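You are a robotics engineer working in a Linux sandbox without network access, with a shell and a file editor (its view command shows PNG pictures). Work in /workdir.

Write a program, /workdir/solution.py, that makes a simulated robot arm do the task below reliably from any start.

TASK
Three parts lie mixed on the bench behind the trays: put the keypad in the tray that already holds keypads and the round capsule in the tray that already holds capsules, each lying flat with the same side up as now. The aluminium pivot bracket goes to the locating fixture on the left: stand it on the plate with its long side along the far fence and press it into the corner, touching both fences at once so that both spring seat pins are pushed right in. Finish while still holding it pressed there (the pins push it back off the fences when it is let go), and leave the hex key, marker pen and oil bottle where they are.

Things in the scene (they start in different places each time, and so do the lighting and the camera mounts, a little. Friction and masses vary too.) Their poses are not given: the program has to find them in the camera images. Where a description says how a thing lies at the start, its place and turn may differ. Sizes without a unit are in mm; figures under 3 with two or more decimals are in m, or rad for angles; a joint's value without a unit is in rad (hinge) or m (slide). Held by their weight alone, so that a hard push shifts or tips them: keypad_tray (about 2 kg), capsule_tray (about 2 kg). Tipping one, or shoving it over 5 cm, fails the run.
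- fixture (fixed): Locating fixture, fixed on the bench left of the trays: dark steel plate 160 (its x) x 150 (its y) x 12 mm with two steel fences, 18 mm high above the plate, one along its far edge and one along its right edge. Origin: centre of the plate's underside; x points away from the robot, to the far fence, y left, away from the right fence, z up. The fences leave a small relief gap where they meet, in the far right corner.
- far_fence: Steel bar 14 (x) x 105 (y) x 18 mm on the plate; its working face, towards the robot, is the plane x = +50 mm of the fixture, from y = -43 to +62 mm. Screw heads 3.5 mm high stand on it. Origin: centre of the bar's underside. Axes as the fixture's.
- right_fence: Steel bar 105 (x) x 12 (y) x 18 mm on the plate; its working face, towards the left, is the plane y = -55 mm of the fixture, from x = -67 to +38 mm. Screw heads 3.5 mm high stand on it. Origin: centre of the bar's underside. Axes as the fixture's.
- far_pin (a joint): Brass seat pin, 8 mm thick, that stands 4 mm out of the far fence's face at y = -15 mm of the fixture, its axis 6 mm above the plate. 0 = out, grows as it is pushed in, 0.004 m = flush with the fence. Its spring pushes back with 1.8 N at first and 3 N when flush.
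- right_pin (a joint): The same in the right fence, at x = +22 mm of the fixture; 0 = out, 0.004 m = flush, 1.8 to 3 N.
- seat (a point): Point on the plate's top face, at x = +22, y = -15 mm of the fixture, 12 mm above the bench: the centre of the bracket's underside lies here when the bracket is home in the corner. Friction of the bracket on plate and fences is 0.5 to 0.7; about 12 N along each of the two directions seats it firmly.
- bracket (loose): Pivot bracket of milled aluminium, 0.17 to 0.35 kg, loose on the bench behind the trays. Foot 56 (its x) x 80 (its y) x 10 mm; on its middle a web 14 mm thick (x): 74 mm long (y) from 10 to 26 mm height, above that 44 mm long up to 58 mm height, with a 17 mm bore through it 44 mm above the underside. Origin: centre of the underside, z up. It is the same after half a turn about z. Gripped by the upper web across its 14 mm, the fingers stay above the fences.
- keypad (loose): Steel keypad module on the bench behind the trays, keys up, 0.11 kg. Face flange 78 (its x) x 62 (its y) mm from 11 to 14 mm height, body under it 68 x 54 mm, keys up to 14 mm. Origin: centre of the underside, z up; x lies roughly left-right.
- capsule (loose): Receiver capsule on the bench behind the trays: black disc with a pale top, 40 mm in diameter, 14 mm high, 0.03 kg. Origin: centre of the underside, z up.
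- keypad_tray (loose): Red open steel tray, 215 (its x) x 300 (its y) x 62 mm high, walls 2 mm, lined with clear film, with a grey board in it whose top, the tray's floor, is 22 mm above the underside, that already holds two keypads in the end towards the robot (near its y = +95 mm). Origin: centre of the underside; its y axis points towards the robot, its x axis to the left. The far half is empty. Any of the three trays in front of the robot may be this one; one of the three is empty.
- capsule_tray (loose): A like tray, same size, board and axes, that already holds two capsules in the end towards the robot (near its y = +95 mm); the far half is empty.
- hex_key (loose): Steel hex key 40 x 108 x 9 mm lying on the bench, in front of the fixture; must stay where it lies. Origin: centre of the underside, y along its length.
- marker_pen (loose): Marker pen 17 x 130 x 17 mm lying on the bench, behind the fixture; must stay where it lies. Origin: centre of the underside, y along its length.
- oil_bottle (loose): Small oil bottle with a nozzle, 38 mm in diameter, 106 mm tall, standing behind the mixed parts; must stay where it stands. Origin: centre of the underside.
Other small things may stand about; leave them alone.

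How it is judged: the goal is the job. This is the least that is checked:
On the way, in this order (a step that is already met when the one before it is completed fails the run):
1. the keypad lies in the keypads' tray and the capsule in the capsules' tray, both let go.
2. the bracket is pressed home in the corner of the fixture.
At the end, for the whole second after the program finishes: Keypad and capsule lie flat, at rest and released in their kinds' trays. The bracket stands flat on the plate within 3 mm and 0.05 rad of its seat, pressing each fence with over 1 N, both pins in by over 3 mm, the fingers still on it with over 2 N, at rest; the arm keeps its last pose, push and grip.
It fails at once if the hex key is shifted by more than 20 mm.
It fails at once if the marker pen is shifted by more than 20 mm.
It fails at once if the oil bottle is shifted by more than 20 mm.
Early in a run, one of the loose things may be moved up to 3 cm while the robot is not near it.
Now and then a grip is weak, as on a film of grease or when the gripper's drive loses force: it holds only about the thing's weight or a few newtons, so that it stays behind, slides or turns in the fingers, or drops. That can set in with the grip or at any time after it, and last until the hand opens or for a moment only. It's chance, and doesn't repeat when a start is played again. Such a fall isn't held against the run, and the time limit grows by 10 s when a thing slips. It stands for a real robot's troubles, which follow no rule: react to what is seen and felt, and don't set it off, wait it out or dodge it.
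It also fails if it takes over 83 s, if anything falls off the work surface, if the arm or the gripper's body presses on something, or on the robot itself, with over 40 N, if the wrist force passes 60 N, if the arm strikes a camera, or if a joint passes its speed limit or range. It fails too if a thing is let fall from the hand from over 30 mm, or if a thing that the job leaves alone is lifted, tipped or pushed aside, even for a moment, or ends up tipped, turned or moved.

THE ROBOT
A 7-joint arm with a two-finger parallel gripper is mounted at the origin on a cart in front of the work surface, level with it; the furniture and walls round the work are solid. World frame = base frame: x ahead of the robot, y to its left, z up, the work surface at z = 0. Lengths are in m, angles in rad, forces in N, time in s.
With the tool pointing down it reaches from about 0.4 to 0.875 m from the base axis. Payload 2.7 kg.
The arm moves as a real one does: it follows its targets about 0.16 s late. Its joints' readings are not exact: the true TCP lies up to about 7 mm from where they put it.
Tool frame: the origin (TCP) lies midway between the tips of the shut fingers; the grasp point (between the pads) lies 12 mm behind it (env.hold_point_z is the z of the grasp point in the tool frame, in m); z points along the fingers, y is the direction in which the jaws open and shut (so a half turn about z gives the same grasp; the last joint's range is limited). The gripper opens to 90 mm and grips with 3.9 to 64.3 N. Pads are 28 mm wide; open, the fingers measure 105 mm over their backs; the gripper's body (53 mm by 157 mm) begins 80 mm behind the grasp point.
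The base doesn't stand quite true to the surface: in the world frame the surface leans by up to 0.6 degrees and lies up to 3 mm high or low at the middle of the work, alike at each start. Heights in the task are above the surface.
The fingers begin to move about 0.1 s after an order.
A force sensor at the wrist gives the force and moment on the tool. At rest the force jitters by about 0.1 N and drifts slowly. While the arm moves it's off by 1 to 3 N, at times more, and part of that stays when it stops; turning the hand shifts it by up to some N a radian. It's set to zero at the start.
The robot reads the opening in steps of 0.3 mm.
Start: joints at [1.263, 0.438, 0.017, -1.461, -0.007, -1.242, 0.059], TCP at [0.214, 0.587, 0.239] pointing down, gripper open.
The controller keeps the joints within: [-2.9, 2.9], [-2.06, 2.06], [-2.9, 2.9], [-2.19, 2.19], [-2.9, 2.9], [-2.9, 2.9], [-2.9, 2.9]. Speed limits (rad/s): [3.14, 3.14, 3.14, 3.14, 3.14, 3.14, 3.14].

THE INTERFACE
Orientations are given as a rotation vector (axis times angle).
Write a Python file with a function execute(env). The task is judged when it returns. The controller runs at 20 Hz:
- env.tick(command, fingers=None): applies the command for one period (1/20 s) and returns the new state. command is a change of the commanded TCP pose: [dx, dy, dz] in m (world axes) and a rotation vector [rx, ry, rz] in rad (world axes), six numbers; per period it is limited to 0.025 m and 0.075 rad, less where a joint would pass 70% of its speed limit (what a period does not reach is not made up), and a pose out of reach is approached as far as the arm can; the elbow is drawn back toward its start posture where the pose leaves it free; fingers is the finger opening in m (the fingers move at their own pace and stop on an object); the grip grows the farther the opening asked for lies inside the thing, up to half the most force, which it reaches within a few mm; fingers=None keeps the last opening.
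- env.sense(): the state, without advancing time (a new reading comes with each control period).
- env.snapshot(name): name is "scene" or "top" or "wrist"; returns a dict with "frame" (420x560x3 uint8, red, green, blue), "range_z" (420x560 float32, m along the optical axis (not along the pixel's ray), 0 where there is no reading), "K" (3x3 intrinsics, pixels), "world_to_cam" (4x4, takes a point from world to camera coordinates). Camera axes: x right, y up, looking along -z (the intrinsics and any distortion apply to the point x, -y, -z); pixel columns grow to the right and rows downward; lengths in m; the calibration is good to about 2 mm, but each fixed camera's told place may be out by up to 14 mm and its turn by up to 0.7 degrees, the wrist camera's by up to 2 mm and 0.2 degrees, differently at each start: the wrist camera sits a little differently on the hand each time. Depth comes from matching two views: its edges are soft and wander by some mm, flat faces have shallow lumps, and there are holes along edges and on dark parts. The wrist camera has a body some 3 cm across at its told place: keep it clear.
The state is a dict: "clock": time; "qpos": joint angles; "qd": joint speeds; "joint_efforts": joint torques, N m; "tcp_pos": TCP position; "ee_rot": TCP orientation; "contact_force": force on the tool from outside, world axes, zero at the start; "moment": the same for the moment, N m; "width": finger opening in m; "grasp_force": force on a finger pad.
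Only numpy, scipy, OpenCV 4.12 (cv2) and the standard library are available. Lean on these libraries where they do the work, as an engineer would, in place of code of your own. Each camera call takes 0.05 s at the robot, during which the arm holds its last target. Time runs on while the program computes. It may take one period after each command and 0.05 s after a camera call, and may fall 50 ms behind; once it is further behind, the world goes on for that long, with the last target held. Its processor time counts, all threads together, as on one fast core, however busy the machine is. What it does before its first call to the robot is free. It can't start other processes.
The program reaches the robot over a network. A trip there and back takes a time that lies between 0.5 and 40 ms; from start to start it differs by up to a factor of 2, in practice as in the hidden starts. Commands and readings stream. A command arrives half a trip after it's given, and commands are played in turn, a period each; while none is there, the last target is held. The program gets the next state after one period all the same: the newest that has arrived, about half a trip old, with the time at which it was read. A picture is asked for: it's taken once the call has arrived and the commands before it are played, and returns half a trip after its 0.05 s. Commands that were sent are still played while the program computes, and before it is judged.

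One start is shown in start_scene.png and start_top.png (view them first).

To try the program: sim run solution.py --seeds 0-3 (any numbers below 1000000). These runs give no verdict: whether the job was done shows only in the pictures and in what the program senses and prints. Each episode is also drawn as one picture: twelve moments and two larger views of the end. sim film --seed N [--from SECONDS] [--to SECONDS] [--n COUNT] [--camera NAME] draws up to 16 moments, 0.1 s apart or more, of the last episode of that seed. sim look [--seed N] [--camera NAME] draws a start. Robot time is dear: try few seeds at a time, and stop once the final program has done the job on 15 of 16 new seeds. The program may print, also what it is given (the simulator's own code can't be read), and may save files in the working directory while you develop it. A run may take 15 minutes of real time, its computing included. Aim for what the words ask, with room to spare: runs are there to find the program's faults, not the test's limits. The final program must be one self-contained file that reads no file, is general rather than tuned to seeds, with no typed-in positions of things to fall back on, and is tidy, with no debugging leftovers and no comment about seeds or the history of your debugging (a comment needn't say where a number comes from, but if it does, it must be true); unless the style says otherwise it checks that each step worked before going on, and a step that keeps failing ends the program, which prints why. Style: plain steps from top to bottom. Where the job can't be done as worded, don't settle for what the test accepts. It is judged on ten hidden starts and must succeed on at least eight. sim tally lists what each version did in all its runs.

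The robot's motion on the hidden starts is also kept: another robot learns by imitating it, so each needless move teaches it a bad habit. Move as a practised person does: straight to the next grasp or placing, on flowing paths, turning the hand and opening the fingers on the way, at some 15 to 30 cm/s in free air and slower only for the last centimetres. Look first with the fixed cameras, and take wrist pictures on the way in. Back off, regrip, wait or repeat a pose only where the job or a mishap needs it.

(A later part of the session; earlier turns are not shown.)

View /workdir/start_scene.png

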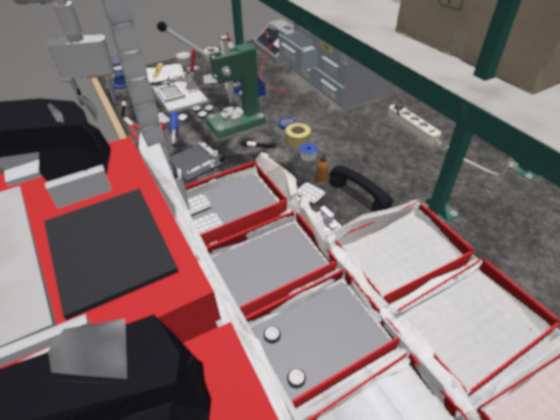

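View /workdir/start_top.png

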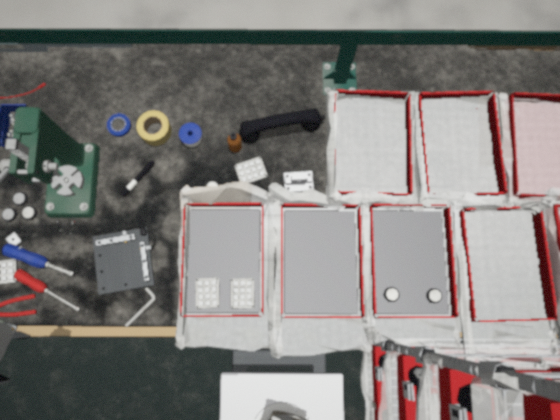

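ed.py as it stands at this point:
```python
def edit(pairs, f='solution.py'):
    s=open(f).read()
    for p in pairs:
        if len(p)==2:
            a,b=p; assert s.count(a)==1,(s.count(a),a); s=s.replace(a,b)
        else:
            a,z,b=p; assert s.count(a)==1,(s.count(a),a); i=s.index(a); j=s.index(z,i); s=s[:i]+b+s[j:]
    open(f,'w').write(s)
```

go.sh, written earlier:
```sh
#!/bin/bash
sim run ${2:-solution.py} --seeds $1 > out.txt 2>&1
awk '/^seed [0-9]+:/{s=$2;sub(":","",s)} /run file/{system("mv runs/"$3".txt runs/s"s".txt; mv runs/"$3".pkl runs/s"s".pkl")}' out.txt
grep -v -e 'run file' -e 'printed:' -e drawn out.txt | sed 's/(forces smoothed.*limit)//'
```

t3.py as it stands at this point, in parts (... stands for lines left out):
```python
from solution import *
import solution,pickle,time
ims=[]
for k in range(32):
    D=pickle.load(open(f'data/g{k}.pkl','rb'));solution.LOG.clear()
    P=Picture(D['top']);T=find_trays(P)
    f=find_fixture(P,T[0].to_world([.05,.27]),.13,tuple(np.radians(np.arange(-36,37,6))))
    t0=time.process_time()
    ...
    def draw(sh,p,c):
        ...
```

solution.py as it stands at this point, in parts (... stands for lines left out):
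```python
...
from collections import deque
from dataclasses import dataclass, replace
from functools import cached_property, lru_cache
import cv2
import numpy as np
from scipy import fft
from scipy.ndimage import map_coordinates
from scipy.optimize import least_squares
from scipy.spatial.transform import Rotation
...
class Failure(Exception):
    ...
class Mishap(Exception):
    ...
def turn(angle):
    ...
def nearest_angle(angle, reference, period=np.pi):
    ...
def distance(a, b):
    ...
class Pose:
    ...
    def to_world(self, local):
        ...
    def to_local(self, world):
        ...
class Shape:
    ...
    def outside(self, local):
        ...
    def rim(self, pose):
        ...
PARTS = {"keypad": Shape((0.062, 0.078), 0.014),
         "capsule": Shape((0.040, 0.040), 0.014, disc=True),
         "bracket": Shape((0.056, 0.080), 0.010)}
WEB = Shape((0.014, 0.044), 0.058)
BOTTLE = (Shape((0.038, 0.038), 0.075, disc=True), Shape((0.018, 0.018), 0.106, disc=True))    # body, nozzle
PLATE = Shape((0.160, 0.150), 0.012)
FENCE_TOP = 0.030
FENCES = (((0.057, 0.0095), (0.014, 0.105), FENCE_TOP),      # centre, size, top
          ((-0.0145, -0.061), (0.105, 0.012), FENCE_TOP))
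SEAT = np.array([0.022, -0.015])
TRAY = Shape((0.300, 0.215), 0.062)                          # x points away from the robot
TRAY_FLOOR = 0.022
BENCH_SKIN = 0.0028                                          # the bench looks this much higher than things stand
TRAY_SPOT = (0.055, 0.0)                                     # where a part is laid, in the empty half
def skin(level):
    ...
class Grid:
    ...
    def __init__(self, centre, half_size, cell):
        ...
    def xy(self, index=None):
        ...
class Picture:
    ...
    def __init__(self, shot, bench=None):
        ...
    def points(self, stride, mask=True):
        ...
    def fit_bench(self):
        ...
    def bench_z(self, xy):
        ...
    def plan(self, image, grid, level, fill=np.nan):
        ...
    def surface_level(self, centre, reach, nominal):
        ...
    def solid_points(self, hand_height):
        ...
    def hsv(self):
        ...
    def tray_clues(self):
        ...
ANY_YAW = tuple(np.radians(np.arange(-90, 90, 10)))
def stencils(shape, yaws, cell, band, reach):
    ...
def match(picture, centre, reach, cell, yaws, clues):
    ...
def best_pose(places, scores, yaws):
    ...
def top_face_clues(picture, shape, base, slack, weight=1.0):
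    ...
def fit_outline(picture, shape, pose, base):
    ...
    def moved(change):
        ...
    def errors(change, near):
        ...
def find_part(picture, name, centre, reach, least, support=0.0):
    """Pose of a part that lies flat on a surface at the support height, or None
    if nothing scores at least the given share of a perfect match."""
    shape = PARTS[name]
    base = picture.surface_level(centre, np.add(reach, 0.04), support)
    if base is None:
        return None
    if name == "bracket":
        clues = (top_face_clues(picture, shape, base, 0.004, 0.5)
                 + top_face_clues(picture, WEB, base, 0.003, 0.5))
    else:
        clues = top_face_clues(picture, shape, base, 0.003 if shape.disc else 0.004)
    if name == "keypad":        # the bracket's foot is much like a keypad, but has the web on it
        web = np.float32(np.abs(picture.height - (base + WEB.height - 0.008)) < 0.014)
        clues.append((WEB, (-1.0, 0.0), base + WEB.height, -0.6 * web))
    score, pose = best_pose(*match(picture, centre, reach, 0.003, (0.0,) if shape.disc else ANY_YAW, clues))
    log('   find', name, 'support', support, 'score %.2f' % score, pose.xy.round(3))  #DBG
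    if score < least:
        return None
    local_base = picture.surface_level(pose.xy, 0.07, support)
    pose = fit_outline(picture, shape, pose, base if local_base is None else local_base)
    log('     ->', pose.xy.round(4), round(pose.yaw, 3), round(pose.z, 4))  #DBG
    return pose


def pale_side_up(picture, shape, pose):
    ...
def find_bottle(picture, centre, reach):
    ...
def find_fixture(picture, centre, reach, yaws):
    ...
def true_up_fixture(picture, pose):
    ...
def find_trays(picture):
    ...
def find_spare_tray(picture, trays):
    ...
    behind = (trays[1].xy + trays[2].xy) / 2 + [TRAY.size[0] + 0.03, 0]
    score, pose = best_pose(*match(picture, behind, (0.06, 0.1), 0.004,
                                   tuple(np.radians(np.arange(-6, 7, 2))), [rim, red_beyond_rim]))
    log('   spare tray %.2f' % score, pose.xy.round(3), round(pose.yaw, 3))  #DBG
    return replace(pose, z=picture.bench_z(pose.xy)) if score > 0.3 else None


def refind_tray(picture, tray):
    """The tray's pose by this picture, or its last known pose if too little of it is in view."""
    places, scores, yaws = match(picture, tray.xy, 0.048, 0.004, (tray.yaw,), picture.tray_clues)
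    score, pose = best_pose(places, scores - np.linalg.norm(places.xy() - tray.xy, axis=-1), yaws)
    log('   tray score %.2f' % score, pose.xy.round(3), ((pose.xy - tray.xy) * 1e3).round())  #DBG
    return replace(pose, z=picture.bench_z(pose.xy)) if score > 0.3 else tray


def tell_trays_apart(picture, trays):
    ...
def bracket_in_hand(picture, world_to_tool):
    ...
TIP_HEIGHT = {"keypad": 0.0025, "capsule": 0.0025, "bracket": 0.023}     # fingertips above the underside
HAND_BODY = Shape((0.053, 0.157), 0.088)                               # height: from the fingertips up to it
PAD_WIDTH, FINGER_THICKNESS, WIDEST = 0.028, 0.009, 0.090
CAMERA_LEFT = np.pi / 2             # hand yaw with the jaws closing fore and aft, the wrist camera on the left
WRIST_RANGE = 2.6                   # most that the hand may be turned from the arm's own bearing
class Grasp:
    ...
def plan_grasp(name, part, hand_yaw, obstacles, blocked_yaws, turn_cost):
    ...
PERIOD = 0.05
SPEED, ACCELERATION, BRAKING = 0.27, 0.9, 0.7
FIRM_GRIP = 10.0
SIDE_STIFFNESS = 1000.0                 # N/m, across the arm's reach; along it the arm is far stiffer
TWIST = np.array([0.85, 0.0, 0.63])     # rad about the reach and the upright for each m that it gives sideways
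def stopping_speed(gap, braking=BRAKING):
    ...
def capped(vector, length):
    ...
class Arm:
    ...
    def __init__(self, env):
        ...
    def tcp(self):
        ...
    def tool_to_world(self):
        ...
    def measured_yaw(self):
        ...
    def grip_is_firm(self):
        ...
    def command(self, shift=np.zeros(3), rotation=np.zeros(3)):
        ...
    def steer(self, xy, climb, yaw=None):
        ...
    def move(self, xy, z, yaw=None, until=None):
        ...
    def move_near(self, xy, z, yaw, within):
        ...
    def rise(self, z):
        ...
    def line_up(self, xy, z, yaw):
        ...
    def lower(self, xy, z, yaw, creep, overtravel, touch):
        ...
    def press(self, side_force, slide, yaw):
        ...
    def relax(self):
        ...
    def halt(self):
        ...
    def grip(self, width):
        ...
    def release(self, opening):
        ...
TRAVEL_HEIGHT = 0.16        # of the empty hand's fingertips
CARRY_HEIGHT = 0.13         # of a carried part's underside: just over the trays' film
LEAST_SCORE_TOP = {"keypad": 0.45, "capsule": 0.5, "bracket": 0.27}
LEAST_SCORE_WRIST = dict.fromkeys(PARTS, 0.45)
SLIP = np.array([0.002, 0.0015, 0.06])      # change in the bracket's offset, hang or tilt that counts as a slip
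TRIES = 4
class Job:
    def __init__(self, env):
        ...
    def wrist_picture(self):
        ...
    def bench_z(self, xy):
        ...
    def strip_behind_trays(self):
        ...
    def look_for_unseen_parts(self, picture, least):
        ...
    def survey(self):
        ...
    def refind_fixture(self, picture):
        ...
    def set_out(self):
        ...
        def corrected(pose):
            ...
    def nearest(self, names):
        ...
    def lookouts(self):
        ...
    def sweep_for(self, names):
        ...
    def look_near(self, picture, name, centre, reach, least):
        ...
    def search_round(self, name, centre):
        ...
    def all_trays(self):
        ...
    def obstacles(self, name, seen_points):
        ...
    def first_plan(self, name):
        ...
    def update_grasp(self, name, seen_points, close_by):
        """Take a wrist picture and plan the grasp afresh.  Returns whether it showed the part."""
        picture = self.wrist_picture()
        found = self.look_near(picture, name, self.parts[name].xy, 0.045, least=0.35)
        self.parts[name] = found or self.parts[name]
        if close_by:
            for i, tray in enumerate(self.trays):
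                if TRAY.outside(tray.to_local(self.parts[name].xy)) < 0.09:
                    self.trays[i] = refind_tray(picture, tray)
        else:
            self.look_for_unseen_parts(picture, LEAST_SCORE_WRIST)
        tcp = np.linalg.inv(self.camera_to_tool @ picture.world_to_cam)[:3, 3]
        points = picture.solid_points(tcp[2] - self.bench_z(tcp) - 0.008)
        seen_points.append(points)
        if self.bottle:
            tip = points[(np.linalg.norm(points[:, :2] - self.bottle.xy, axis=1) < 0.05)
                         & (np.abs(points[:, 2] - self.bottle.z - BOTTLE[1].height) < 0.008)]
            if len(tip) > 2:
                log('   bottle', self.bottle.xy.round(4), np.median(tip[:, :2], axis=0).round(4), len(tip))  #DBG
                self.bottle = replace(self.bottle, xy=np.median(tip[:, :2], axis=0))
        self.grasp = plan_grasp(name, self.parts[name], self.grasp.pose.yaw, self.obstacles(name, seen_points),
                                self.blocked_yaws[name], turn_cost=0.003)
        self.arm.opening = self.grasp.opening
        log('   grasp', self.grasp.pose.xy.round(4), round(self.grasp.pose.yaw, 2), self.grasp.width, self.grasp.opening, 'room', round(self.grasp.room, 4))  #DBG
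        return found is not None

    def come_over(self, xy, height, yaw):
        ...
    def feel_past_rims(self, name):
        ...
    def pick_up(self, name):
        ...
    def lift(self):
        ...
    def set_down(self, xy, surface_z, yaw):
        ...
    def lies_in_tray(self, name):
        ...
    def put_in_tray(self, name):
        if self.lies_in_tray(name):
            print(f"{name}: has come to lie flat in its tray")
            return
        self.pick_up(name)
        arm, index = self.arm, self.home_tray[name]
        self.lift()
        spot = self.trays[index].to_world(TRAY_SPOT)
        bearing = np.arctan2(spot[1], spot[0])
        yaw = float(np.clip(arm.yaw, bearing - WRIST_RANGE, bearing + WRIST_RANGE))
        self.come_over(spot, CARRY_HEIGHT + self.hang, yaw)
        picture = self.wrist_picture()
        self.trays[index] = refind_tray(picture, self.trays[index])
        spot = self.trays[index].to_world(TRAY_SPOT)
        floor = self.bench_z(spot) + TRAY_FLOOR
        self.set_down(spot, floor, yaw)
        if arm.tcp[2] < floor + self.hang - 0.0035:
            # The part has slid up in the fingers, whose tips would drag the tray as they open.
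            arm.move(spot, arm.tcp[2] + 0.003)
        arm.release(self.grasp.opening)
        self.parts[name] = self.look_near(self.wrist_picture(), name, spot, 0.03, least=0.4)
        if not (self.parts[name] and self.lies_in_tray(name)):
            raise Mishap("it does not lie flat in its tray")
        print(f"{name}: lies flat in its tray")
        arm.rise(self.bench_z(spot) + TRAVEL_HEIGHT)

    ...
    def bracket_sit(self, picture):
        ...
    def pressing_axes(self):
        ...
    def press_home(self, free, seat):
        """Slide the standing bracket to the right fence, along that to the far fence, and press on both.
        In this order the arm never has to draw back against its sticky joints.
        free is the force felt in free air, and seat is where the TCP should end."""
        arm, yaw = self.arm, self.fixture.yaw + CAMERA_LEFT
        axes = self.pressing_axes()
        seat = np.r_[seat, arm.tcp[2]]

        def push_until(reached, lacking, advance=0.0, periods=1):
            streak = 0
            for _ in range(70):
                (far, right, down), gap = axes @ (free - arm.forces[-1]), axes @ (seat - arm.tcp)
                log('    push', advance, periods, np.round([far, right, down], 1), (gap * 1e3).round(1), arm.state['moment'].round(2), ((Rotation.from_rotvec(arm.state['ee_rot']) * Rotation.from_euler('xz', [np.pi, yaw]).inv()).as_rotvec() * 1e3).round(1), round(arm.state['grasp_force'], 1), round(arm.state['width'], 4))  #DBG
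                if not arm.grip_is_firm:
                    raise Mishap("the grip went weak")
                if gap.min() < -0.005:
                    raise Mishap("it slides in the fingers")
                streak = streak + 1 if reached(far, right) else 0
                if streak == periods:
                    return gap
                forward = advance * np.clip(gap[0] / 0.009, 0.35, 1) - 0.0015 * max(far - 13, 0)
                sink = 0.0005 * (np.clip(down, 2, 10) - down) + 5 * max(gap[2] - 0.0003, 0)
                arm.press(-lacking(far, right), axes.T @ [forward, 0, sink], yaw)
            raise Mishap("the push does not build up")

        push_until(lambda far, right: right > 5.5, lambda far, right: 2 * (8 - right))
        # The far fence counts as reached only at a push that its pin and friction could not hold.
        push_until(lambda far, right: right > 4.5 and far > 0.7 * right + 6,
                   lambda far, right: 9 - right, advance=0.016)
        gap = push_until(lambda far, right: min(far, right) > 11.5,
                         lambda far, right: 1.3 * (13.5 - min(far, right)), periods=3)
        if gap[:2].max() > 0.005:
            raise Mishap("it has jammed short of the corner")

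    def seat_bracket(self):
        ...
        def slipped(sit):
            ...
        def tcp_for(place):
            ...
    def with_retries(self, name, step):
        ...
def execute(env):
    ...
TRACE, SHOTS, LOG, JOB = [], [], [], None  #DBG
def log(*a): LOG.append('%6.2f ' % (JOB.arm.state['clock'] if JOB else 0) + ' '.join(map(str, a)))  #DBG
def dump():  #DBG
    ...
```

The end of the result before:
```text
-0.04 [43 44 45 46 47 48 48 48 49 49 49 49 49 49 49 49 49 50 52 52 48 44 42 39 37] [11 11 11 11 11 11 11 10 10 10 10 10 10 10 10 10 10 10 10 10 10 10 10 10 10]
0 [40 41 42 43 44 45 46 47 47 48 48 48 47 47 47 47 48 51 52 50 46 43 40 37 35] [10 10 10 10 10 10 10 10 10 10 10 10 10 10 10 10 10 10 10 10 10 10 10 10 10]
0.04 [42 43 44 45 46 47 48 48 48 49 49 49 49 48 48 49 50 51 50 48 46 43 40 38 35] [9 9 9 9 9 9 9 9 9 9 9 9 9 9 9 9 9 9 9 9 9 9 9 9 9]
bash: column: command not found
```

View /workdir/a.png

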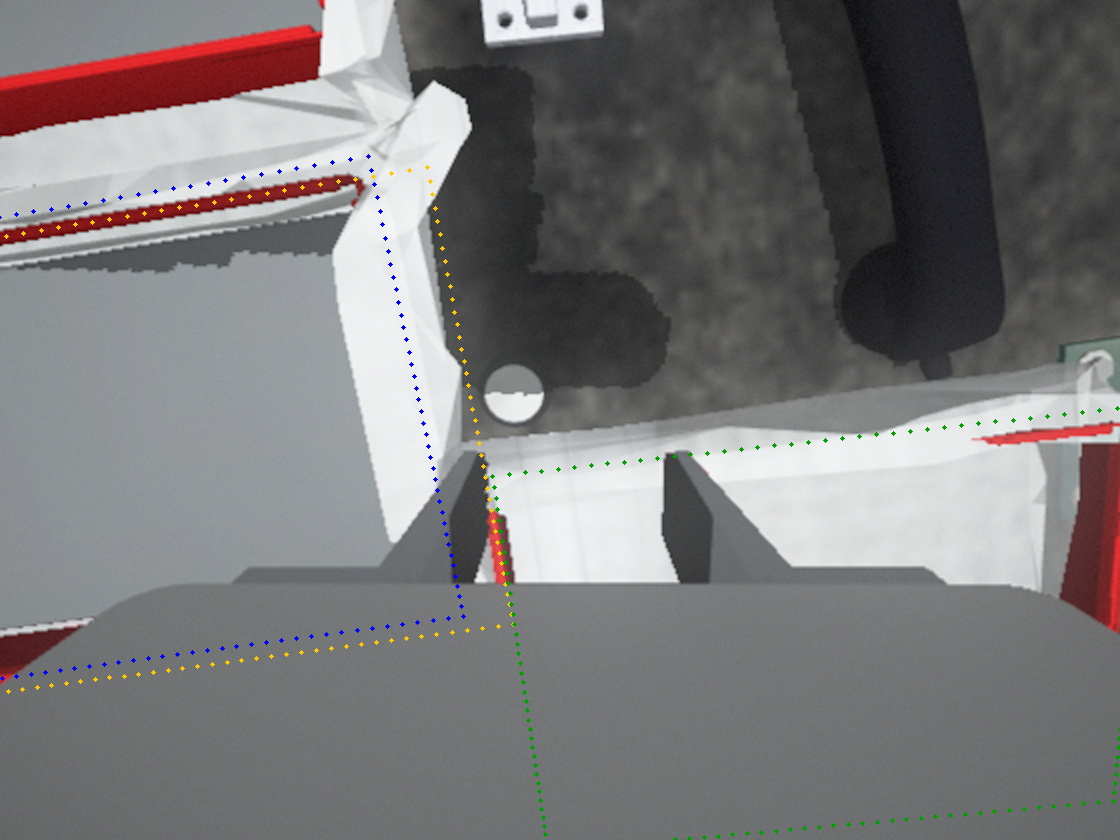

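```bash
cd /workdir && cat > e2.py <<'E'
from ed import edit
edit([
('def refind_tray(picture, tray):','def refind_tray(picture, tray, spare_tray):'),
('''    score, pose = best_pose(places, scores - np.linalg.norm(places.xy() - tray.xy, axis=-1), yaws)
''','''    shifts = places.xy() - tray.xy
    if spare_tray:      # its near rim could pass for this tray's far one
        far_right_corner = tray.to_world(np.multiply(TRAY.size, [0.5, -0.5])) + shifts
        scores[TRAY.outside(spare_tray.to_local(far_right_corner)) < 0.008] = -1
    score, pose = best_pose(places, scores - np.linalg.norm(shifts, axis=-1), yaws)
'''),
('refind_tray(picture, tray)\n','refind_tray(picture, tray, self.spare_tray)\n'),
('refind_tray(picture, self.trays[index])','refind_tray(picture, self.trays[index], self.spare_tray)'),
])
E
python3 e2.py && ./go.sh 104 && grep -v push runs/s104.txt | sed -n 10,30p; python3 tr.py s104 4.4 7.4 3; sim tally | tail -2
```

```text
seed 104: ran (31.44 s)
  peaks : {'wrist_N': 31.88, 'joint_speed': 0.26}
    capsule: the part slipped out of the fingers; trying again
    capsule: lies flat in its tray
    keypad: lies flat in its tray
    bracket: held home with 19 N towards the far fence and 19 N towards the right one
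1 run
  1.44    fixture score 0.79
  1.44      -> [0.5035 0.4178] -0.1656 -0.1659 0.0078 4878
  3.02   picture [0.67  0.097 0.198]
  3.02    find capsule support 0.0 score 0.33 [0.77  0.143]
  3.45   picture [0.712 0.035 0.193]
  3.45    find capsule support 0.0 score 0.32 [0.77  0.143]
  3.83   picture [ 0.716 -0.034  0.192]
  3.83    find capsule support 0.0 score 0.90 [ 0.644 -0.103]
  3.83      -> [ 0.6448 -0.1054] 0.0 0.0053
  3.83 pick capsule
  3.83    grasp0 [ 0.6448 -0.1054] 1.48 0.04 0.052000000000000005 room 0.0032
  4.42   picture [ 0.679 -0.113  0.166]
  4.42    find capsule support 0.0 score 0.86 [ 0.645 -0.105]
  4.42      -> [ 0.6446 -0.1057] -0.0 0.0049
  4.42    tray score 0.47 [ 0.447 -0.105] [-8. -8.]
  4.42    grasp [ 0.6446 -0.1057] 1.48 0.04 0.052000000000000005 room 0.0112
  5.70    grip 0.039 32.2 [ 0.6452 -0.1054  0.01  ] [-0.1  0.1  1.9]
  6.10 MISHAP capsule the part slipped out of the fingers
  6.70   picture [ 0.643 -0.105  0.117]
  6.70    find capsule support 0.0 score 0.74 [ 0.639 -0.1  ]
  6.70      -> [ 0.6371 -0.1037] 0.0 0.0048
4.42 [ 678.5 -112.9  166.5] [-28.7   5.7 -25.5] rot [  0.5   7.  -80.3] [ 0.1 -1.9 -0.5] [-0.07  0.02  0.01] 0.0538 0.0
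4.65 [ 652.3 -108.6  139.6] [ -7.2   2.7 -37.1] rot [ 1.8  7.4 -9.4] [-0.   1.3  0.2] [-0.  0.  0.] 0.0521 0.0
4.80 [ 649.9 -108.5  117.1] [ -5.3   2.8 -55.2] rot [-0.1 -5.4 -4.2] [-0.1 -0.   2.9] [-0.01  0.01  0.01] 0.0521 0.0
4.95 [ 648.  -108.6   78.6] [ -3.4   2.8 -46.5] rot [-0.7 -4.5 -3.6] [ 0.3  1.3 -0.5] [-0.01  0.    0.  ] 0.0521 0.0
5.10 [ 647.  -107.5   44.9] [ -2.4   1.8 -27.8] rot [ 0.  -1.6 -2.3] [ 0.2  0.2 -0.2] [-0. -0.  0.] 0.0521 0.0
5.25 [ 646.5 -106.5   24.6] [ -2.    0.7 -15.3] rot [ 0.8 -1.7 -1.1] [-0.4  0.5 -0.8] [-0.01 -0.    0.01] 0.0521 0.0
5.40 [ 645.6 -106.1   13.7] [-1.   0.4 -5.1] rot [ 0.1 -0.9  0.3] [ 0.3  0.2 -0.6] [-0.01 -0.    0.  ] 0.0521 0.0
5.55 [ 645.1 -105.6   10.1] [-0.5 -0.1 -1.4] rot [ 0.1 -0.2  0.4] [ 0.1  0.5 -0.2] [-0.01  0.    0.01] 0.048 0.0
5.70 [ 645.2 -105.4   10. ] [-0.6 -0.4 -1.3] rot [-0.3 -0.5  0.7] [-0.1  0.1  1.9] [-0.08  0.05  0.01] 0.039 32.2
5.85 [ 645.2 -105.2    9.9] [-0.6 -0.5 12.3] rot [-0.6 -0.2  1.1] [0.4 0.6 0.6] [-0.05  0.    0.  ] 0.0393 18.1
6.00 [ 642.2 -103.8   13.5] [ 2.3 -1.9 42.4] rot [1.4 7.7 1.6] [ 0.5  1.  -1.8] [-0.01 -0.02  0.  ] 0.0399 0.9
6.15 [ 639.4 -103.2   40.5] [ 5.1 -2.6 53.6] rot [ 2.5 13.2  1.3] [-0.5 -0.7 -0.4] [-0.01 -0.    0.01] 0.0308 0.0
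6.30 [ 641.6 -103.4   78.7] [ 3.  -2.4 35.7] rot [1.2 8.3 2.3] [ 0.5 -1.2 -0. ] [-0.   -0.    0.01] 0.0343 0.0
6.45 [ 642.6 -103.8  104.9] [ 2.  -2.  11.8] rot [0.7 5.1 1.9] [-1.  -0.5  0.8] [-0.    0.01  0.01] 0.0495 0.0
6.60 [ 643.6 -104.5  114.1] [ 0.9 -1.2  9.2] rot [0.5 2.8 1. ] [-0.   0.1  0.8] [-0.   -0.01  0.  ] 0.0518 0.0
6.91 [ 643.5 -104.9  136.8] [-4.2  0.9  9.1] rot [-0.1 -0.7 -0.2] [0.4 0.5 1.1] [-0.01 -0.    0.  ] 0.0521 0.0
7.06 [ 641.4 -104.7  144.3] [-4.5  1.3  8.3] rot [-0.2 -0.9 -0.8] [-1.3 -0.7 -0.1] [-0.01  0.   -0.  ] 0.0521 0.0
7.21 [ 639.6 -104.5  153.4] [ -2.8   1.2 -14.3] rot [-0.6 -4.8 -1.4] [-0.2  0.2  0.4] [-0.    0.02 -0.01] 0.0521 0.0
7.36 [ 639.4 -104.5  149.5] [ -2.5   1.1 -41.2] rot [-1.1 -8.6 -1.6] [-0.   0.5  0.6] [-0.01  0.    0.  ] 0.0521 0.0
gaps [(1.44, 0.13), (3.02, 0.12), (3.45, 0.13), (3.83, 0.13), (4.42, 0.13), (6.7, 0.21), (11.11, 0.13), (12.74, 0.12), (15.52, 0.13), (15.85, 0.13), (18.53, 0.13), (20.22, 0.13), (21.4, 0.12), (21.77, 0.13), (23.01, 0.13), (24.89, 0.13), (29.98, 0.13)]
version 17, solution.py: 1 runs, on seeds 104; peak wrist force 32 N, highest fall 0 mm, largest shift of a thing to be left alone 0 mm
version 18, solution.py as it stands: 1 runs, on seeds 104; peak wrist force 32 N, highest fall 0 mm, largest shift of a thing to be left alone 0 mm
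```

```bash
cd /workdir && grep push runs/s104.txt | cut -c1-130 | awk 'NR%2==0'; sed -n '/slipped out/,+14p' runs/s104.txt
```

```text
 26.52     push 0.0 1 [ 1.4 -1.1  9.6] [14.6 10.8 -0. ] [0.15 0.34 0.04] [ 0.5 -2.  -0. ] 32.1 0.014
 26.62     push 0.0 1 [1.1 0.3 8.1] [14.5 10.8 -0. ] [0.43 0.28 0.04] [ 0.6 -2.2  0.3] 32.1 0.014
 26.73     push 0.0 1 [0.8 1.3 6.1] [14.2 10.5 -0. ] [0.52 0.16 0.02] [ 0.2 -2.5  0.5] 32.1 0.014
 26.82     push 0.0 1 [0.1 1.1 4.7] [13.2  9.5  0.1] [0.35 0.16 0.01] [-0.9 -3.3 -0.2] 32.1 0.014
 26.93     push 0.0 1 [0.3 0.4 2.7] [12.3  8.4  0.1] [0.22 0.12 0.01] [-2.  -4.1 -1. ] 32.1 0.014
 27.02     push 0.0 1 [1.  0.7 5.5] [11.   6.9  0.1] [0.47 0.22 0.  ] [-3.3 -4.1 -2.6] 32.1 0.014
 27.12     push 0.0 1 [1.6 3.2 6.8] [9.2 4.8 0.1] [1.02 0.28 0.01] [-4.7 -4.  -4.8] 32.1 0.014
 27.23     push 0.0 1 [2.  4.8 7.7] [7.3 3.1 0.1] [1.28 0.34 0.02] [-5.7 -4.6 -6.1] 32.1 0.014
 27.32     push 0.0 1 [3.1 9.1 4.3] [5.  1.5 0.2] [2.4  0.33 0.07] [-6.8 -5.2 -7.3] 32.1 0.014
 27.38     push 0.016 1 [4.5 9.2 5.1] [4.5 1.5 0.1] [2.56 0.76 0.07] [-6.5 -5.3 -7.1] 32.2 0.014
 27.48     push 0.016 1 [ 5.2 12.5  3.7] [3.7 1.4 0.1] [3.24 0.77 0.07] [-6.  -5.6 -5.9] 32.1 0.014
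 27.57     push 0.016 1 [ 5.9 13.8  2.2] [2.7 1.4 0.1] [3.56 0.8  0.05] [-5.5 -6.  -4.7] 32.1 0.014
 27.68     push 0.016 1 [ 6.  14.7  1.7] [1.6 1.3 0.1] [3.75 0.86 0.02] [-5.  -6.5 -3.6] 32.1 0.014
 27.77     push 0.016 1 [ 7.2 14.2  2.4] [0.9 1.3 0.1] [3.71 1.21 0.04] [-4.6 -6.7 -2.4] 32.2 0.014
 27.88     push 0.016 1 [ 8.  13.6  2.9] [0.8 1.3 0.1] [3.57 1.38 0.08] [-3.7 -5.5 -2.1] 32.2 0.014
 27.98     push 0.016 1 [ 7.4 12.2  3.1] [0.8 1.3 0. ] [3.24 1.24 0.04] [-3.6 -4.1 -1.3] 32.1 0.014
 28.07     push 0.016 1 [ 7.  10.7  3.8] [0.7 1.3 0. ] [ 2.97  1.19 -0.  ] [-3.4 -2.5 -0.6] 32.1 0.014
 28.18     push 0.016 1 [7.4 9.9 4.3] [0.7 1.3 0. ] [ 2.82  1.23 -0.  ] [-3.1 -0.9 -0.4] 32.1 0.014
 28.27     push 0.016 1 [8.  9.3 5.3] [0.7 1.3 0. ] [ 2.72  1.34 -0.02] [-2.8  0.5 -0.2] 32.1 0.014
 28.38     push 0.016 1 [8.9 8.8 5.9] [0.7 1.3 0.1] [ 2.66  1.5  -0.04] [-2.5  1.8 -0.1] 32.1 0.014
 28.48     push 0.016 1 [10.1  8.7  6.8] [0.6 1.3 0.1] [ 2.63  1.71 -0.05] [-2.2  2.8  0. ] 32.1 0.014
 28.57     push 0.016 1 [11.   8.3  7.7] [0.6 1.3 0.1] [ 2.62  1.94 -0.06] [-2.   3.6  0.1] 32.1 0.014
 28.68     push 0.016 1 [12.3  8.   8.8] [0.6 1.3 0.1] [ 2.6   2.19 -0.07] [-1.9  4.3  0.2] 32.1 0.014
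 28.73     push 0.0 3 [12.6  8.   9.3] [0.6 1.3 0.1] [ 2.6   2.31 -0.08] [-1.8  4.6  0.3] 32.1 0.014
 28.82     push 0.0 3 [14.1  7.9 10.3] [0.6 1.2 0.1] [ 2.67  2.62 -0.08] [-1.6  5.   0.3] 32.1 0.014
 28.93     push 0.0 3 [15.2  9.  10.9] [0.5 1.2 0.1] [ 2.89  2.84 -0.09] [-1.4  5.2  0.3] 32.1 0.014
 29.02     push 0.0 3 [16.1  9.4 11.3] [0.5 1.2 0.1] [ 3.05  2.99 -0.1 ] [-1.3  5.2  0.4] 32.1 0.014
 29.12     push 0.0 3 [16.   9.6 11.3] [0.5 1.2 0.1] [ 3.07  3.02 -0.1 ] [-1.3  5.2  0.4] 32.1 0.014
 29.23     push 0.0 3 [16.2  9.7 11.2] [0.5 1.2 0.1] [ 3.07  3.01 -0.1 ] [-1.3  5.2  0.4] 32.1 0.014
 29.32     push 0.0 3 [16.2  9.6 11.3] [0.5 1.2 0.1] [ 3.07  3.01 -0.1 ] [-1.3  5.2  0.4] 32.1 0.014
 29.43     push 0.0 3 [16.1  9.7 11.3] [0.5 1.2 0.1] [ 3.08  3.01 -0.1 ] [-1.3  5.2  0.4] 32.1 0.014
 29.52     push 0.0 3 [17.2  8.7 12.4] [0.5 1.2 0.1] [ 2.89  3.26 -0.1 ] [-1.3  5.2  0.4] 32.1 0.014
 29.62     push 0.0 3 [18.7  8.1 20.1] [0.6 1.2 0.1] [ 2.78  3.6  -0.09] [-1.1  4.9  0.4] 32.1 0.014
 29.73     push 0.0 3 [19.9  8.  26. ] [ 0.6  1.2 -0. ] [ 2.75  3.81 -0.05] [-0.9  4.7  0.1] 32.1 0.014
 29.82     push 0.0 3 [21.8 10.7 24.6] [ 0.6  1.2 -0. ] [3.38 4.14 0.01] [-0.2  3.8 -0.5] 32.1 0.014
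 29.93     push 0.0 3 [21.  13.5 20.6] [0.5 1.2 0. ] [3.86 4.01 0.09] [ 1.1  2.3 -1.1] 32.1 0.014
  6.10 MISHAP capsule the part slipped out of the fingers
  6.70   picture [ 0.643 -0.105  0.117]
  6.70    find capsule support 0.0 score 0.74 [ 0.639 -0.1  ]
  6.70      -> [ 0.6371 -0.1037] 0.0 0.0048
  6.70 pick capsule
  6.70    grasp0 [ 0.6371 -0.1037] 1.48 0.04 0.052000000000000005 room 0.0036
  6.70   picture [ 0.643 -0.105  0.117]
  6.70    find capsule support 0.0 score 0.73 [ 0.64  -0.101]
  6.70      -> [ 0.6369 -0.1033] 0.0 0.0048
  6.70    tray score 0.46 [ 0.447 -0.105] [ 0. -0.]
  6.70    grasp [ 0.6369 -0.1033] 1.48 0.04 0.052000000000000005 room 0.0034
  6.70    feel 0.0324
  9.36    grip 0.039 32.1 [ 0.6371 -0.1022  0.0093] [-0.1  0.3  0.3]
 11.11   picture [ 0.505 -0.309  0.139]
 11.11    tray score 0.71 [ 0.421 -0.351] [-4. -8.]
```

```bash
cd /workdir && cp solution.py dev.py && grep -v '#DBG' dev.py > solution.py && python3 -c "import solution" && (python3 -m pyflakes solution.py; awk 'length>120{print FILENAME": "FNR": "length}' solution.py; grep -n -i -E "seed|debug|log\(|TRACE|SHOTS" solution.py; wc -l solution.py; tail -32 solution.py; grep -n -B1 -A1 '^ *$' solution.py | grep -c . ; python3 - <<'E'
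import ast,re,collections
s=open('solution.py').read();t=ast.parse(s)
names=[n.name for n in ast.walk(t) if isinstance(n,(ast.FunctionDef,ast.ClassDef))]+[x.id for n in ast.walk(t) if isinstance(n,ast.Assign) for tg in n.targets for x in ast.walk(tg) if isinstance(x,ast.Name)]+[a.asname or a.name for n in ast.walk(t) if isinstance(n,(ast.Import,ast.ImportFrom)) for a in n.names]
print([n for n in set(names) if len(re.findall(r'\b'+re.escape(n)+r'\b',s))<2])
E
); sed -n '/def bracket_sit/,/def pressing_axes/p;/def wrist_picture/,/def bench_z/p;/def set_down/,/def lies_in/p' solution.py
```

```text
332:    grey = np.log(np.float32(cv2.cvtColor(picture.colour, cv2.COLOR_RGB2GRAY)) + 20)
1047 solution.py
                    raise Failure(f"{name}: {mishap}, time after time") from mishap
                print(f"{name}: {mishap}; trying again")
            last_seen = arm.tcp[:2].copy()
            arm.held_width, arm.opening = None, self.grasp.opening
            arm.halt()
            arm.release(self.grasp.opening)
            arm.rise(self.bench_z(last_seen) + TRAVEL_HEIGHT)
            self.search_round(name, last_seen)


def execute(env):
    job = Job(env)
    try:
        # 1. Look with the top camera, and start towards the parts.
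        job.survey()
        job.set_out()

        # 2. Keypad and capsule go to their trays; a hidden one is searched for and taken first.
        to_sort = ["keypad", "capsule"]
        while to_sort:
            unseen = [name for name in to_sort if job.parts[name] is None]
            name = job.sweep_for(unseen) if unseen else job.nearest(to_sort)
            job.cleared.append(job.parts[name].xy[1])
            job.with_retries(name, lambda: job.put_in_tray(name))
            to_sort.remove(name)

        # 3. The bracket goes to the fixture, and stays pressed into its corner.
        if job.parts["bracket"] is None:
            job.sweep_for(["bracket"])
        job.with_retries("bracket", job.seat_bracket)
    except Failure as failure:
        print(f"Stopped: {failure}.")
487
['execute']
    def wrist_picture(self):
        shot = self.env.snapshot("wrist")
        picture = Picture(shot, self.bench)
        self.bench = picture.bench
        return picture

    def bench_z(self, xy):
    def set_down(self, xy, surface_z, yaw):
        """Lower the held part until it is felt to stand; returns the force felt in free air."""
        z = surface_z + self.hang
        free = self.arm.lower(xy, z + 0.001, yaw, creep=0.01, overtravel=0.045, touch=2.5)
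        if free is None:
            raise Failure("no surface was felt under the part")
        return free

    def lies_in_tray(self, name):
    def bracket_sit(self, picture):
        sit = bracket_in_hand(picture, self.camera_to_tool @ picture.world_to_cam)
        return sit

    def pressing_axes(self):
```

```bash
cd /workdir && python3 - <<'E'
from ed import edit
edit([('''        shot = self.env.snapshot("wrist")
        picture = Picture(shot, self.bench)''','''        picture = Picture(self.env.snapshot("wrist"), self.bench)'''),
('''        sit = bracket_in_hand(picture, self.camera_to_tool @ picture.world_to_cam)
        return sit''','''        return bracket_in_hand(picture, self.camera_to_tool @ picture.world_to_cam)'''),
('''    pose = fit_outline(picture, shape, pose, base if local_base is None else local_base)
    return pose''','''    return fit_outline(picture, shape, pose, base if local_base is None else local_base)'''),
])
E
python3 -c "import solution" && sim run solution.py --seeds 200-203 | tee f1.txt | sed 's/(forces smoothed.*limit)//'; sim tally | tail -1
```

```text
seed 200: ran (26.77 s, 0.09 s of it while the program computed)
  peaks : {'wrist_N': 33.06, 'joint_speed': 0.37}
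  printed:
    capsule: lies flat in its tray
    keypad: lies flat in its tray
    bracket: held home with 19 N towards the far fence and 18 N towards the right one
seed 201: ran (31.05 s, 0.16 s of it while the program computed)
  peaks : {'wrist_N': 29.8, 'joint_speed': 0.35}
  printed:
    keypad: lies flat in its tray
    capsule: lies flat in its tray
    bracket: it has shifted in the fingers; trying again
    bracket: held home with 15 N towards the far fence and 17 N towards the right one
seed 202: ran (27.56 s, 0.14 s of it while the program computed)
  peaks : {'wrist_N': 24.97, 'joint_speed': 0.21}
  printed:
    capsule: lies flat in its tray
    keypad: lies flat in its tray
    bracket: held home with 15 N towards the far fence and 17 N towards the right one
seed 203: ran (26.26 s, 0.12 s of it while the program computed)
  peaks : {'wrist_N': 38.29, 'joint_speed': 0.2}
  printed:
    capsule: lies flat in its tray
    keypad: lies flat in its tray
    bracket: held home with 24 N towards the far fence and 14 N towards the right one
seed 200 drawn, picture: /workdir/pics/film_76_200.png
seed 201 drawn, picture: /workdir/pics/film_76_201.png
seed 202 drawn, picture: /workdir/pics/film_76_202.png
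seed 203 drawn, picture: /workdir/pics/film_76_203.png
4 run
version 19, solution.py as it stands: 4 runs, on seeds 200-203; peak wrist force 38 N, highest fall 0 mm, largest shift of a thing to be left alone 0 mm
```

View /workdir/pics/film_76_201.png

```bash
cd /workdir && cat > ends.py <<'E'
import cv2,numpy as np,glob,sys
o=[]
for s in sys.argv[1:]:
    f=sorted(glob.glob(f'pics/film_*_{s}.png'),key=lambda p:int(p.split('_')[1]))[-1]
    I=cv2.imread(f)[675:]
    w=cv2.resize(I[120:330,200:450],None,fx=2,fy=2,interpolation=cv2.INTER_CUBIC)
    t=cv2.resize(I[100:380,700:1130],(645,420),interpolation=cv2.INTER_CUBIC)
    o.append(np.hstack([w,t]));cv2.putText(o[-1],s,(5,25),0,.9,(0,255,255),2)
cv2.imwrite('a.png',np.vstack([np.hstack(o[i:i+2]) for i in range(0,len(o),2)]))
E
python3 ends.py 200 201 202 203
```

View /workdir/a.png

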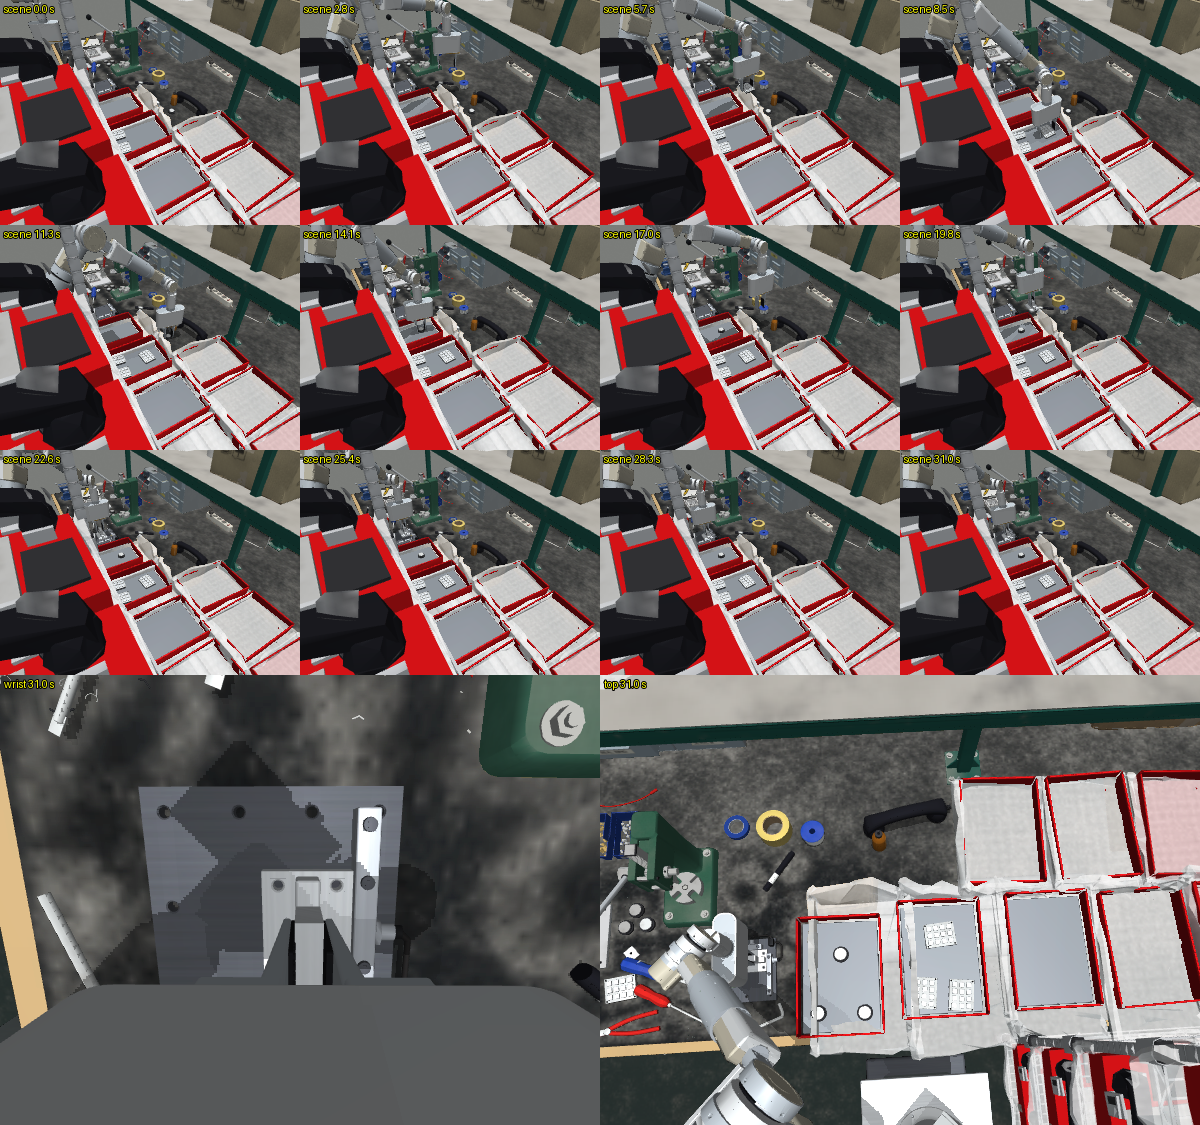

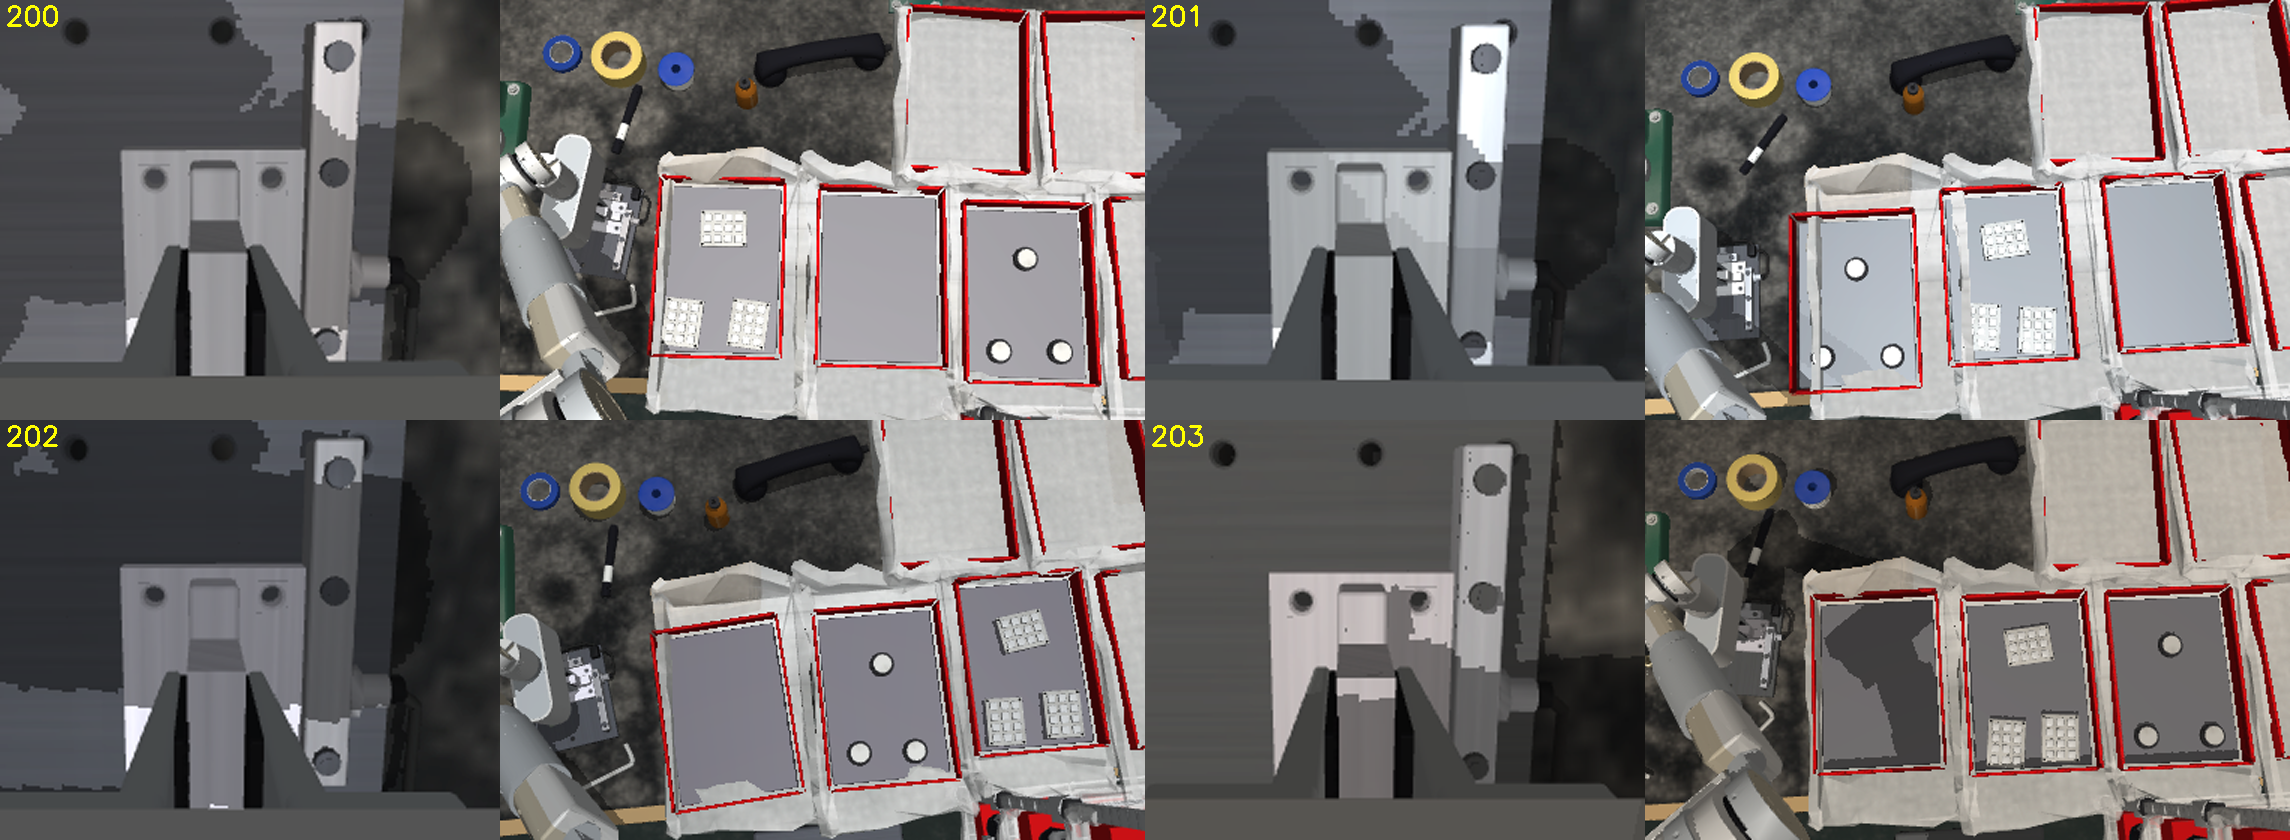

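```bash
cd /workdir && cat > e3.py <<'E'
from ed import edit
import sys
edit([
('0.0015 * max(far - 13, 0)','0.0015 * max(far - 19, 0)'),
('0.0005 * (np.clip(down, 2, 10) - down)','0.0005 * (np.clip(down, 2, 14) - down)'),
('lambda far, right: 9 - right, advance=0.016)','lambda far, right: np.clip(right, 9, 15) - right, advance=0.016)'),
],f=sys.argv[1])
E
python3 e3.py dev.py && ./go.sh 203 dev.py && ./go.sh 200 dev.py && for s in 203 200; do grep push runs/s$s.txt | cut -c1-75 | awk 'NR%2==0'; echo; done
```

```text
seed 203: ran (26.23 s)
  peaks : {'wrist_N': 31.32, 'joint_speed': 0.2}
    capsule: lies flat in its tray
    keypad: lies flat in its tray
    bracket: held home with 24 N towards the far fence and 12 N towards the right one
1 run
seed 200: ran (25.28 s)
  peaks : {'wrist_N': 23.8, 'joint_speed': 0.37}
    capsule: lies flat in its tray
    keypad: lies flat in its tray
    bracket: held home with 17 N towards the far fence and 13 N towards the right one
1 run
 21.69     push 0.0 1 [ 1.1 -1.6 10.9] [12.4 10.2 -0.1] [0.13 0.35 0.06] [-
 21.79     push 0.0 1 [ 0.5 -0.2  9.1] [12.4 10.2 -0.1] [0.4  0.14 0.05] [-
 21.89     push 0.0 1 [0.4 1.4 7.8] [12.3 10.  -0.1] [0.62 0.14 0.03] [-0.3
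 21.99     push 0.0 1 [0.5 0.9 6.2] [11.5  9.  -0. ] [0.48 0.16 0.02] [-1.3
 22.09     push 0.0 1 [0.4 0.7 3.8] [10.5  7.7  0.1] [0.31 0.15 0.01] [-2.7
 22.19     push 0.0 1 [-0.   1.4  4.8] [9.5 6.4 0.1] [0.4  0.23 0.01] [-4. 
 22.29     push 0.0 1 [1.3 3.1 7.5] [8.4 4.4 0.1] [1.05 0.3  0.01] [-5.7 -4
 22.39     push 0.0 1 [0.4 3.7 6.4] [6.7 3.  0.1] [1.1  0.27 0.  ] [-6.  -4
 22.49     push 0.0 1 [2.8 6.3 5. ] [4.7 0.9 0.1] [2.01 0.71 0.07] [-7.2 -4
 22.54     push 0.016 1 [3.8 6.9 5.6] [4.3 0.9 0.1] [2.03 0.79 0.07] [-5.8 
 22.64     push 0.016 1 [ 4.5 10.   4.8] [3.7 0.8 0. ] [2.6  0.81 0.08] [-4
 22.74     push 0.016 1 [ 4.8 10.8  4.3] [ 2.8  0.7 -0. ] [2.84 0.86 0.06] 
 22.84     push 0.016 1 [ 5.4 11.2  4.2] [ 1.8  0.7 -0.1] [2.91 0.91 0.05] 
 22.94     push 0.016 1 [ 7.  11.8  5.4] [ 1.2  0.6 -0.1] [3.02 1.21 0.09] 
 23.04     push 0.016 1 [ 8.3 11.9  5.5] [ 1.2  0.6 -0.1] [3.11 1.5  0.11] 
 23.14     push 0.016 1 [ 9.4 12.   6.7] [ 1.1  0.6 -0.1] [3.19 1.78 0.13] 
 23.24     push 0.016 1 [10.8 12.4  7.4] [ 1.   0.5 -0. ] [3.23 2.06 0.13] 
 23.34     push 0.016 1 [12.1 12.   8.4] [ 1.   0.5 -0. ] [3.26 2.29 0.15] 
 23.44     push 0.016 1 [13.1 11.8  9.3] [0.9 0.5 0. ] [3.25 2.53 0.16] [-1
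 23.54     push 0.016 1 [14.1 11.6 10.2] [0.9 0.5 0. ] [3.21 2.76 0.16] [-1
 23.59     push 0.0 3 [14.7 11.2 11.1] [0.8 0.5 0. ] [3.13 2.85 0.14] [-1.6
 23.69     push 0.0 3 [15.8 10.8 11.8] [0.8 0.5 0. ] [3.11 3.11 0.13] [-1.6
 23.79     push 0.0 3 [16.3 10.9 12.3] [0.8 0.5 0.1] [3.1  3.25 0.12] [-1.6
 23.89     push 0.0 3 [16.4 10.9 12.4] [0.8 0.5 0.1] [3.13 3.26 0.1 ] [-1.6
 23.99     push 0.0 3 [16.5 11.1 12.6] [0.8 0.5 0.1] [3.16 3.28 0.09] [-1.6
 24.09     push 0.0 3 [16.6 11.1 12.5] [0.8 0.5 0.1] [3.18 3.3  0.07] [-1.5
 24.19     push 0.0 3 [16.7 11.1 12.6] [0.8 0.5 0.1] [3.19 3.31 0.06] [-1.5
 24.29     push 0.0 3 [16.8 11.2 12.7] [0.8 0.5 0.1] [3.2  3.32 0.06] [-1.5
 24.39     push 0.0 3 [16.7 11.1 12.7] [0.8 0.5 0.1] [3.21 3.33 0.06] [-1.5
 24.49     push 0.0 3 [16.8 11.3 12.6] [0.8 0.5 0.1] [3.21 3.34 0.05] [-1.5
 24.59     push 0.0 3 [17.9 10.5 13.8] [0.8 0.5 0.1] [3.07 3.57 0.06] [-1.5
 24.69     push 0.0 3 [20.8 12.2 14.5] [0.8 0.5 0.1] [3.48 4.19 0.1 ] [-1.4

 21.68     push 0.0 1 [ 1.2 -0.5  8.4] [13.  10.4 -0. ] [0.18 0.35 0.05] [-
 21.77     push 0.0 1 [1.1 1.  6.5] [13.  10.4 -0. ] [0.5  0.25 0.04] [-0.6
 21.88     push 0.0 1 [0.3 0.6 4.8] [12.5  9.8  0. ] [0.44 0.17 0.01] [-1.2
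 21.98     push 0.0 1 [0.7 0.4 3.1] [11.6  8.6  0.1] [ 0.28  0.15 -0.01] [-
 22.07     push 0.0 1 [0.4 0.5 2.5] [10.7  7.5  0.2] [0.22 0.14 0.01] [-3.6
 22.18     push 0.0 1 [0.4 1.2 6.4] [9.7 6.3 0.1] [0.59 0.3  0.01] [-3.7 -4
 22.27     push 0.0 1 [0.8 3.5 8.2] [8.2 4.4 0. ] [1.24 0.34 0.01] [-4.6 -4
 22.38     push 0.0 1 [1.6 3.5 7. ] [6.5 2.5 0. ] [1.29 0.33 0.  ] [-5.4 -4
 22.43     push 0.016 1 [2.4 7.5 4.6] [5.6 1.7 0. ] [2.18 0.42 0.06] [-5.5 
 22.52     push 0.016 1 [ 2.9 10.   4.6] [ 4.6  1.6 -0. ] [2.62 0.44 0.07] 
 22.62     push 0.016 1 [ 4.9 10.8  5.5] [ 3.9  1.6 -0.1] [2.83 0.91 0.07] 
 22.73     push 0.016 1 [ 5.3 10.4  5.1] [ 2.9  1.5 -0.1] [2.94 0.97 0.05] 
 22.82     push 0.016 1 [ 5.8 11.7  4.9] [ 2.   1.5 -0.1] [3.13 1.01 0.02] 
 22.93     push 0.016 1 [ 6.4 12.4  4.4] [ 1.3  1.5 -0.1] [ 3.21  1.02 -0. 
 23.02     push 0.016 1 [ 6.7 13.1  4.4] [ 0.7  1.5 -0.1] [ 3.3   1.04 -0.0
 23.12     push 0.016 1 [ 8.3 13.4  5.4] [ 0.4  1.5 -0.1] [ 3.44  1.35 -0.0
 23.23     push 0.016 1 [ 9.7 13.9  6.3] [ 0.3  1.4 -0. ] [3.57 1.64 0.01] 
 23.32     push 0.016 1 [11. 14.  7.] [ 0.3  1.4 -0. ] [3.68 1.93 0.01] [-0
 23.43     push 0.016 1 [12.4 14.1  8.1] [ 0.2  1.4 -0. ] [ 3.75  2.19 -0. 
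 23.52     push 0.016 1 [13.7 14.   9.1] [0.2 1.4 0. ] [ 3.79  2.44 -0.04] 
 23.62     push 0.016 1 [14.8 13.7 10.1] [0.2 1.4 0. ] [ 3.79  2.69 -0.09] 
 23.73     push 0.016 1 [16.1 13.6 10.9] [0.2 1.4 0.1] [ 3.79  2.92 -0.12] 
 23.77     push 0.0 3 [16.7 13.2 11.5] [0.2 1.4 0.1] [ 3.78  3.05 -0.14] [-
```

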